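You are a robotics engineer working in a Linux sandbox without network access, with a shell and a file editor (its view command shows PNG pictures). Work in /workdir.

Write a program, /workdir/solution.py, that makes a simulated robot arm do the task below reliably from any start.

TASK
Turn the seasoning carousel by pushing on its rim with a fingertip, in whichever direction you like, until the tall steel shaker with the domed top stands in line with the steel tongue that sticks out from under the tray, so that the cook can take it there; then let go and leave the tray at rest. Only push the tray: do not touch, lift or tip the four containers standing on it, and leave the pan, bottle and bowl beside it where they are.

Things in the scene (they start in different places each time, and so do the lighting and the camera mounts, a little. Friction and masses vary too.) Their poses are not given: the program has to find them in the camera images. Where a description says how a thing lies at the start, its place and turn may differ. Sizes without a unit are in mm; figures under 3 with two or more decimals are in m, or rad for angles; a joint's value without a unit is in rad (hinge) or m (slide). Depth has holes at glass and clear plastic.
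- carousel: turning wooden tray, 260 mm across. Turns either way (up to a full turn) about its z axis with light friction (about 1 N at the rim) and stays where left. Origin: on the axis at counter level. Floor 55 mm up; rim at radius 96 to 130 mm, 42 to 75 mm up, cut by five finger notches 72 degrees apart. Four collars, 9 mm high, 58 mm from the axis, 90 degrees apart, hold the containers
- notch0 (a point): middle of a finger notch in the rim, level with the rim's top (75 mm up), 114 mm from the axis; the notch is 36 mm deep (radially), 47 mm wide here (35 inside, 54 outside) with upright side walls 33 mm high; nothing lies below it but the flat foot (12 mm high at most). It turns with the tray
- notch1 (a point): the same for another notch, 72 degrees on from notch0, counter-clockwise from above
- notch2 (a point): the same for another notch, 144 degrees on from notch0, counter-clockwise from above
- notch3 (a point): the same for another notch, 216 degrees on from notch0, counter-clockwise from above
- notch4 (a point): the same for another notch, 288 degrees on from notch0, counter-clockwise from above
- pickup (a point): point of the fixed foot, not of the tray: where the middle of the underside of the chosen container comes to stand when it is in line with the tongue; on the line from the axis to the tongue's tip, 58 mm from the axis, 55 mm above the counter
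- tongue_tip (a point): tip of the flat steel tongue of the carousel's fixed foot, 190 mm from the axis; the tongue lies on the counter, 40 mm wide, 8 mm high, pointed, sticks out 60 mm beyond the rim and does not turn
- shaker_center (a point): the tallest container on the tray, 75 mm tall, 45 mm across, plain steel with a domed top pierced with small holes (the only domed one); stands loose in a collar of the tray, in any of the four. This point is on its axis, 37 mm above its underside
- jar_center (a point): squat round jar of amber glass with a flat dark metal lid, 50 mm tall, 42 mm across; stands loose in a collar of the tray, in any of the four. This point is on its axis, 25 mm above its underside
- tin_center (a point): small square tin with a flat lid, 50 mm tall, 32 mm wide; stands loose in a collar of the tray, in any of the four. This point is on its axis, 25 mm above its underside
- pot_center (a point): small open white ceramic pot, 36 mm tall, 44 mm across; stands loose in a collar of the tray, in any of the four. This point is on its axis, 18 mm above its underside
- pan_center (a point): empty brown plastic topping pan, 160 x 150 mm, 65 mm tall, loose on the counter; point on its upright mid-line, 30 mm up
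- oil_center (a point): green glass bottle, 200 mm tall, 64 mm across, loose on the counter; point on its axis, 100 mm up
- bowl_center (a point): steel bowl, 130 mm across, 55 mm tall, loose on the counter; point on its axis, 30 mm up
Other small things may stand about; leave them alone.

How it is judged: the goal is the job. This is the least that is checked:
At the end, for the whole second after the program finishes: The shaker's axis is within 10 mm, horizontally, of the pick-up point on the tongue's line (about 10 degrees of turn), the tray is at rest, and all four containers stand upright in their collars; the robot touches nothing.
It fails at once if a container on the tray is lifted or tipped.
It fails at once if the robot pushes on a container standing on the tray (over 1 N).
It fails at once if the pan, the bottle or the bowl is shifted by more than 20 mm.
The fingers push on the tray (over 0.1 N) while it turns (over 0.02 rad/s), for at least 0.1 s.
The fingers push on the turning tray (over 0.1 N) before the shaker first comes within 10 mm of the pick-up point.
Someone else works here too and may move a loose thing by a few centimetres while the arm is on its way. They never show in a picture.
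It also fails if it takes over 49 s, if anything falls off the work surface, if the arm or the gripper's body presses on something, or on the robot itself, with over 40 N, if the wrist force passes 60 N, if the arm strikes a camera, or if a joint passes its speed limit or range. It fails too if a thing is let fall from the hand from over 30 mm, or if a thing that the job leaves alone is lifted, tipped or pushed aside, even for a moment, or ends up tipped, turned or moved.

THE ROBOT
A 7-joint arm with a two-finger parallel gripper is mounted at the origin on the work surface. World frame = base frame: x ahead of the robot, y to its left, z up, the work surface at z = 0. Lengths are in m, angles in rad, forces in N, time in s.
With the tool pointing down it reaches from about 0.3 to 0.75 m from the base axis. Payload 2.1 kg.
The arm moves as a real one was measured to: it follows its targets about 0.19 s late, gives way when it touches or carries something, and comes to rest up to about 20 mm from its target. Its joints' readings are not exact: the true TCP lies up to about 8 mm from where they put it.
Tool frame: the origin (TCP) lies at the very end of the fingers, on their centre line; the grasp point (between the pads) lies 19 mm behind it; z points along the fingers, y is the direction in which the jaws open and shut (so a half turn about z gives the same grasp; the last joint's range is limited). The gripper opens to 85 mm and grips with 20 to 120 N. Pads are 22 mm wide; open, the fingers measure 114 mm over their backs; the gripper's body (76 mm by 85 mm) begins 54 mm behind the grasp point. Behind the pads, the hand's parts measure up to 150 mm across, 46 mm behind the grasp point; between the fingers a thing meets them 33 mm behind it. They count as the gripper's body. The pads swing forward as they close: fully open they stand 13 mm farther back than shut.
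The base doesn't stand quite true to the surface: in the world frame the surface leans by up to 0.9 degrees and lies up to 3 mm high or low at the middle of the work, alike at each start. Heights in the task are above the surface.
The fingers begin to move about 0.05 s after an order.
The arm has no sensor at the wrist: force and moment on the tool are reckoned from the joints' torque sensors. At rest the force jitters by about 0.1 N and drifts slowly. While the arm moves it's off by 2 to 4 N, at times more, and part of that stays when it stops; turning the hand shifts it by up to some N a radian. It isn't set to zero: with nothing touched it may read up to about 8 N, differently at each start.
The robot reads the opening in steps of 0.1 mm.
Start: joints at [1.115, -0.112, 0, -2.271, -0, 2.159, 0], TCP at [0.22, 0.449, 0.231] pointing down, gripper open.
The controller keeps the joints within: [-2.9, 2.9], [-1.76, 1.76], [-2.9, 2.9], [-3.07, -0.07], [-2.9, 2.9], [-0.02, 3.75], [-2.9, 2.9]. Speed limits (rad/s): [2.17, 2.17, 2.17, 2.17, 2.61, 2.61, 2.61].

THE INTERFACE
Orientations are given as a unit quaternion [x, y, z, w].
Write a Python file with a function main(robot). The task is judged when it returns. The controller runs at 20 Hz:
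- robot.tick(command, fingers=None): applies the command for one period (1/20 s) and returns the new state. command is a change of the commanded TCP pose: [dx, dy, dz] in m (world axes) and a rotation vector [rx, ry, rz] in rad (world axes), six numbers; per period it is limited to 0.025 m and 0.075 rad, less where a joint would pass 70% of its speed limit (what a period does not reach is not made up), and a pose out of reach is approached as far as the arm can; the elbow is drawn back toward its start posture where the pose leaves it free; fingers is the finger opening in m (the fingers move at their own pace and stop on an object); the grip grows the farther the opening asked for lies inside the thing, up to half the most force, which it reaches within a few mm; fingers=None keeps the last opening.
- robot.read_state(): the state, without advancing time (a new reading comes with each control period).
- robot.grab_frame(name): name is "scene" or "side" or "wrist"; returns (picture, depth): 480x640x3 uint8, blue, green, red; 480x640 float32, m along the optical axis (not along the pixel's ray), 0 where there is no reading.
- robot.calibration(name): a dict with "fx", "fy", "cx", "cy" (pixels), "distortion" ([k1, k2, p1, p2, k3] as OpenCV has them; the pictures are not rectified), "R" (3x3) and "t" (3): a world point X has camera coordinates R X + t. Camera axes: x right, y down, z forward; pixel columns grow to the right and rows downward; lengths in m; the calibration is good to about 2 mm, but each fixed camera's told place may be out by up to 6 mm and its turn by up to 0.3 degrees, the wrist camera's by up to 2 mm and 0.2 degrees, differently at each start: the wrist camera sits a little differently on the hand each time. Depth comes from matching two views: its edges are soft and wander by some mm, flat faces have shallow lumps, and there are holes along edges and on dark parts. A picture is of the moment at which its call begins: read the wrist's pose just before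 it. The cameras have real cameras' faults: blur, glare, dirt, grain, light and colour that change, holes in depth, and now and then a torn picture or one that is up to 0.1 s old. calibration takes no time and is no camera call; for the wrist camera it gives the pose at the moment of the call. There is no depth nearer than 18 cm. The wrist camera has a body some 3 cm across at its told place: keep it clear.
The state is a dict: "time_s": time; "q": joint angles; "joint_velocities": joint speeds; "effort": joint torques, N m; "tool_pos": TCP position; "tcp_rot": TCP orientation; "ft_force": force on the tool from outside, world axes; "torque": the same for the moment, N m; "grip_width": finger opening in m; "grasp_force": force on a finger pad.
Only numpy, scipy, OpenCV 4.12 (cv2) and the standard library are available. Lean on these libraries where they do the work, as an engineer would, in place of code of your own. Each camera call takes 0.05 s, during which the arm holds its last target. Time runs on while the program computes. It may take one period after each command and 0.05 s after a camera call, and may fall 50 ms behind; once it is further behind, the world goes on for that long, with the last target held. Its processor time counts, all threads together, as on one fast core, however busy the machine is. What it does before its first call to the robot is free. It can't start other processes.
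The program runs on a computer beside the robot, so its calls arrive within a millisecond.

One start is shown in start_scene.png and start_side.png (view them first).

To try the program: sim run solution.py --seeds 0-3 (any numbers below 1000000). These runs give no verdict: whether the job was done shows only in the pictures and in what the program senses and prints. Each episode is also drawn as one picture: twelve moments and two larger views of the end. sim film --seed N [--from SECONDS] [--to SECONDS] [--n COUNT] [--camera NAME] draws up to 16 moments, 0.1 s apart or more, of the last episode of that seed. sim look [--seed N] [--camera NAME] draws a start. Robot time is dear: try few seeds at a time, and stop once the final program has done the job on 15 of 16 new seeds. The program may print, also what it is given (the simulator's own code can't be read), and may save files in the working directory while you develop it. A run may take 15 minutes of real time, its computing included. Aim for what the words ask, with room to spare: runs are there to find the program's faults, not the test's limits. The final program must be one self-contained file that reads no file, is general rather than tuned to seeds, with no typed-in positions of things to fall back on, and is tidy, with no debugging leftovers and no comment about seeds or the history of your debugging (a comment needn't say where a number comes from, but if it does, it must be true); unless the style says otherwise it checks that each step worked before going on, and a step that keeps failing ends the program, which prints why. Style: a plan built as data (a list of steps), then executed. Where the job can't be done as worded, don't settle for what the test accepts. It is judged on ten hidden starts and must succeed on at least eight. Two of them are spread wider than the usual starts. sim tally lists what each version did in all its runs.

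View /workdir/start_scene.png

View /workdir/start_side.png

```bash
cd /workdir; ls -la; sim --help; sim run --help; sim look --help; sim film --help; nproc; python3 -c "import cv2,scipy,numpy;print(cv2.__version__,scipy.__version__,numpy.__version__)"; python3 -c "import matplotlib"
```

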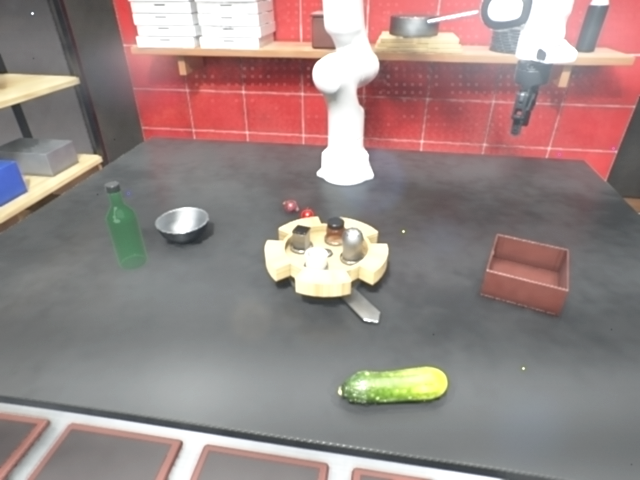

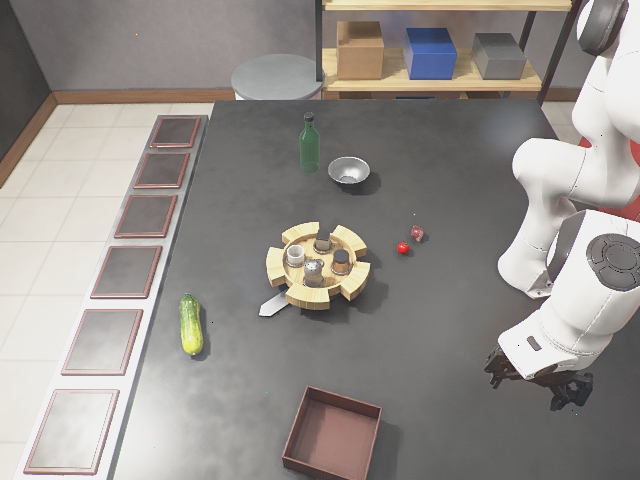

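```text
total 700
drwxr-xr-x  3 agent agent   4096 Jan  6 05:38 .
drwxr-xr-x 23 root  root    4096 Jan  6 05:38 ..
drwxr-xr-x  2 agent agent   4096 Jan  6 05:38 pics
-rw-r--r--  1 agent agent 326612 Jan  1  1970 start_scene.png
-rw-r--r--  1 agent agent 376015 Jan  1  1970 start_side.png
usage: sim [-h] {run,look,film,tally} ...

positional arguments:
  {run,look,film,tally}

options:
  -h, --help            show this help message and exit
usage: sim run [-h] [--seeds SEEDS] [--film] program

positional arguments:
  program

options:
  -h, --help     show this help message and exit
  --seeds SEEDS
  --film
usage: sim look [-h] [--seed SEED] [--camera CAMERA]

options:
  -h, --help       show this help message and exit
  --seed SEED
  --camera CAMERA
usage: sim film [-h] [--seed SEED] [--from START] [--to STOP] [--n N]
                [--camera CAMERA]

options:
  -h, --help       show this help message and exit
  --seed SEED
  --from START
  --to STOP
  --n N
  --camera CAMERA
4
4.12.0 1.16.1 2.3.5
Traceback (most recent call last):
  File "<string>", line 1, in <module>
    import matplotlib
ModuleNotFoundError: No module named 'matplotlib'
```

```bash
cd /workdir; for s in 1 2 3 4 5 6; do sim look --seed $s --camera side; done; sim look --seed 1 --camera wrist; ls pics; sim tally
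```

```text
picture: /workdir/pics/look_1.png
picture: /workdir/pics/look_2.png
picture: /workdir/pics/look_3.png
picture: /workdir/pics/look_4.png
picture: /workdir/pics/look_5.png
picture: /workdir/pics/look_6.png
picture: /workdir/pics/look_7.png
look_1.png
look_2.png
look_3.png
look_4.png
look_5.png
look_6.png
look_7.png
no runs yet
```

```bash
cd /workdir; python3 -c "
import cv2,numpy as np
im=[cv2.imread(f'pics/look_{i}.png') for i in range(1,7)]
print(im[0].shape)
cv2.imwrite('m.png',np.vstack([np.hstack(im[:3]),np.hstack(im[3:])]))"
```

View /workdir/m.png

View /workdir/pics/look_7.png

```text
(480, 640, 3)
```

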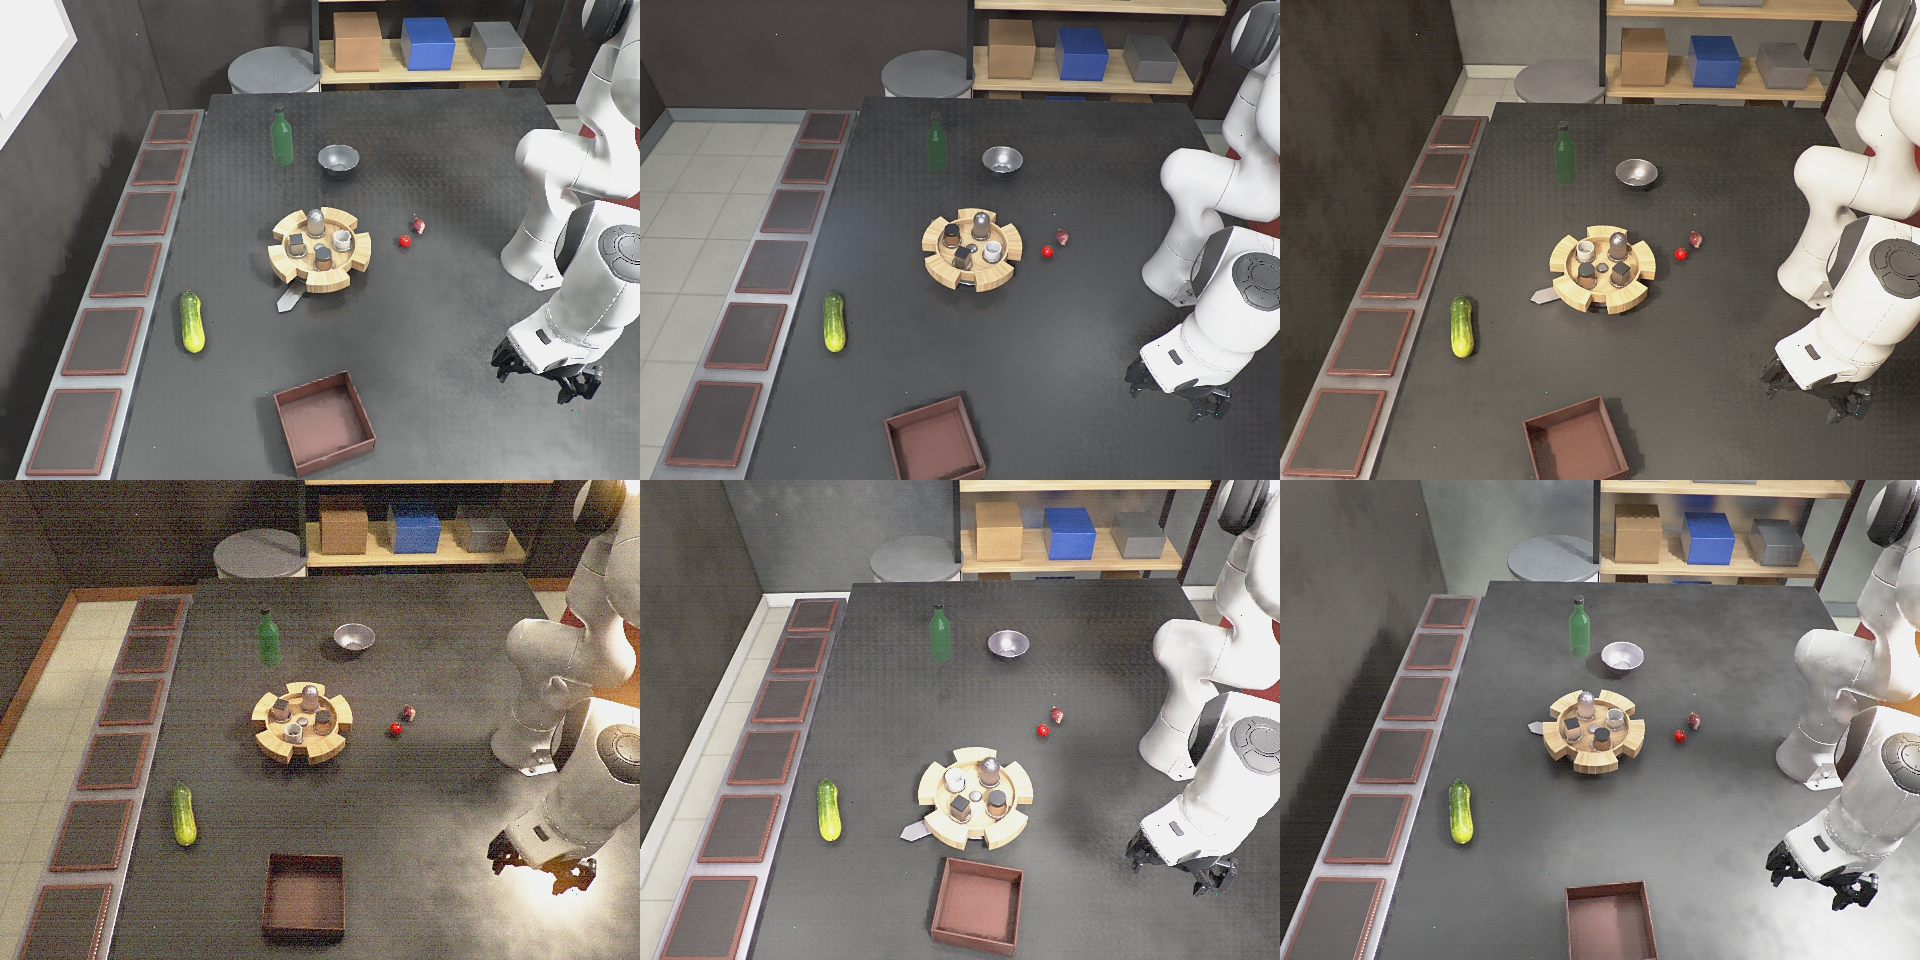

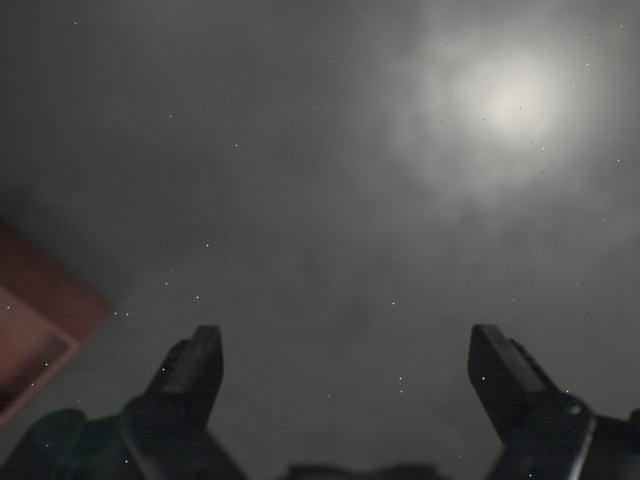

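```bash
cd /workdir; mkdir -p data; cat > probe.py <<'E'
import numpy as np, pickle, time, os
from scipy.spatial.transform import Rotation as Rot
def snap(robot,names):
    o={}
    for n in names:
        s=robot.read_state(); c=robot.calibration(n); im,d=robot.grab_frame(n)
        o[n]=dict(s=s,c=c,im=im,d=d)
    return o
def main(robot):
    np.set_printoptions(precision=4,suppress=True)
    s=robot.read_state(); print(s)
    out=[snap(robot,['scene','side','wrist'])]
    R0=Rot.from_quat(s['tcp_rot']); c=out[0]['wrist']['c']
    Rc=np.array(c['R']); pc=-Rc.T@np.array(c['t'])
    print('tool',R0.as_matrix(),'cam in tool',R0.inv().apply(pc-s['tool_pos']),R0.inv().as_matrix()@Rc.T)
    for n in out[0]: print(n,out[0][n]['c'])
    p0=np.array(s['tool_pos']); p1=np.array([0.5,0.0,0.28]); N=50
    prev=0; log=[]
    for i in range(1,N+1):
        u=i/N; u=u*u*(3-2*u); du=u-prev; prev=u
        s=robot.tick(list((p1-p0)*du)+[0,0,-1.115*du],0.0); log.append(s)
    for i in range(20): s=robot.tick([0]*6); log.append(s)
    print(s)
    out.append(snap(robot,['scene','side','wrist']))
    out.append(snap(robot,['wrist']))
    pickle.dump((out,log),open(f'data/p{len(os.listdir("data"))}_{os.getpid()}.pk','wb'))
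E
sim run probe.py --seeds 0-0; ls data
```

```text
seed 0: ran (5.15 s)
  peaks (forces smoothed over 0.04 s; joint_speed as a share of its limit): {'wrist_N': 0.89, 'joint_speed': 0.22}
  printed:
    {'time_s': 0.0, 'q': array([ 1.115 , -0.1036,  0.    , -2.2699, -0.    ,  2.1592,  0.    ]), 'joint_velocities': array([-0.0008, -0.0003, -0.0008, -0.0003,  0.0004,  0.0012,  0.    ]), 'effort': array([  0.1972, -27.9871,   0.0511,  23.4341,   0.7276,   2.4244,
            -0.1433]), 'tool_pos': array([0.2199, 0.4485, 0.2277]), 'tcp_rot': array([ 0.8486,  0.5291, -0.0031,  0.0019]), 'ft_force': array([ 1.3072,  1.3009, -2.1017]), 'torque': array([ 0.1495, -0.3061, -0.0979]), 'grasp_force': 0.0, 'grip_width': 0.085422}
    tool [[ 0.4402  0.8979 -0.0032]
     [ 0.8979 -0.4402 -0.0065]
     [-0.0072  0.     -1.    ]] cam in tool [-0.0809  0.0097 -0.1414] [[-0.001   0.9481  0.318 ]
     [-1.     -0.0007 -0.0013]
     [-0.001  -0.318   0.9481]]
    scene {'fx': 426.4266666666666, 'fy': 426.4266666666666, 'cx': 319.5, 'cy': 239.5, 'distortion': array([-0.05,  0.06,  0.  ,  0.  ,  0.  ]), 'R': array([[-0.1563,  0.9877, -0.0004],
           [ 0.5256,  0.0828, -0.8467],
           [-0.8362, -0.1326, -0.5321]]), 't': array([ 0.08  , -0.2163,  1.4312])}
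    side {'fx': 463.1133333333333, 'fy': 462.9133333333333, 'cx': 319.70666666666665, 'cy': 245.05999999999997, 'distortion': array([-0.0074, -0.0532, -0.0006,  0.    ,  0.0362]), 'R': array([[-0.9994, -0.0211,  0.0268],
           [-0.0335,  0.748 , -0.6629],
           [-0.0061, -0.6634, -0.7482]]), 't': array([0.5488, 0.0806, 1.2003])}
    wrist {'fx': 432.09, 'fy': 431.62, 'cx': 322.49, 'cy': 238.81, 'distortion': array([-0.055 ,  0.063 , -0.001 ,  0.0001, -0.0207]), 'R': array([[-0.8984,  0.4393,  0.001 ],
           [ 0.4177,  0.8536,  0.3112],
           [ 0.1359,  0.28  , -0.9503]]), 't': array([ 0.0097, -0.5138,  0.2207])}
    {'time_s': 3.65, 'q': array([ 0.2856, -0.1671, -0.2727, -2.2042, -0.0633,  2.0548,  0.0352]), 'joint_velocities': array([-0.0967,  0.0049,  0.0939,  0.0004,  0.0165,  0.0004, -0.0003]), 'effort': array([  1.3581, -25.9994,   4.3459,  23.9612,   2.1788,   0.6762,
            -0.2274]), 'tool_pos': array([ 0.5018, -0.0024,  0.2774]), 'tcp_rot': array([1.    , 0.0051, 0.0063, 0.0055]), 'ft_force': array([ 5.4575, -3.1514, -2.8435]), 'torque': array([-0.6415, -0.7512, -0.3004]), 'grasp_force': 0.0, 'grip_width': 0.0}
seed 0 drawn, picture: /workdir/pics/film_1_0.png
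1 run
p0_1307.pk
```

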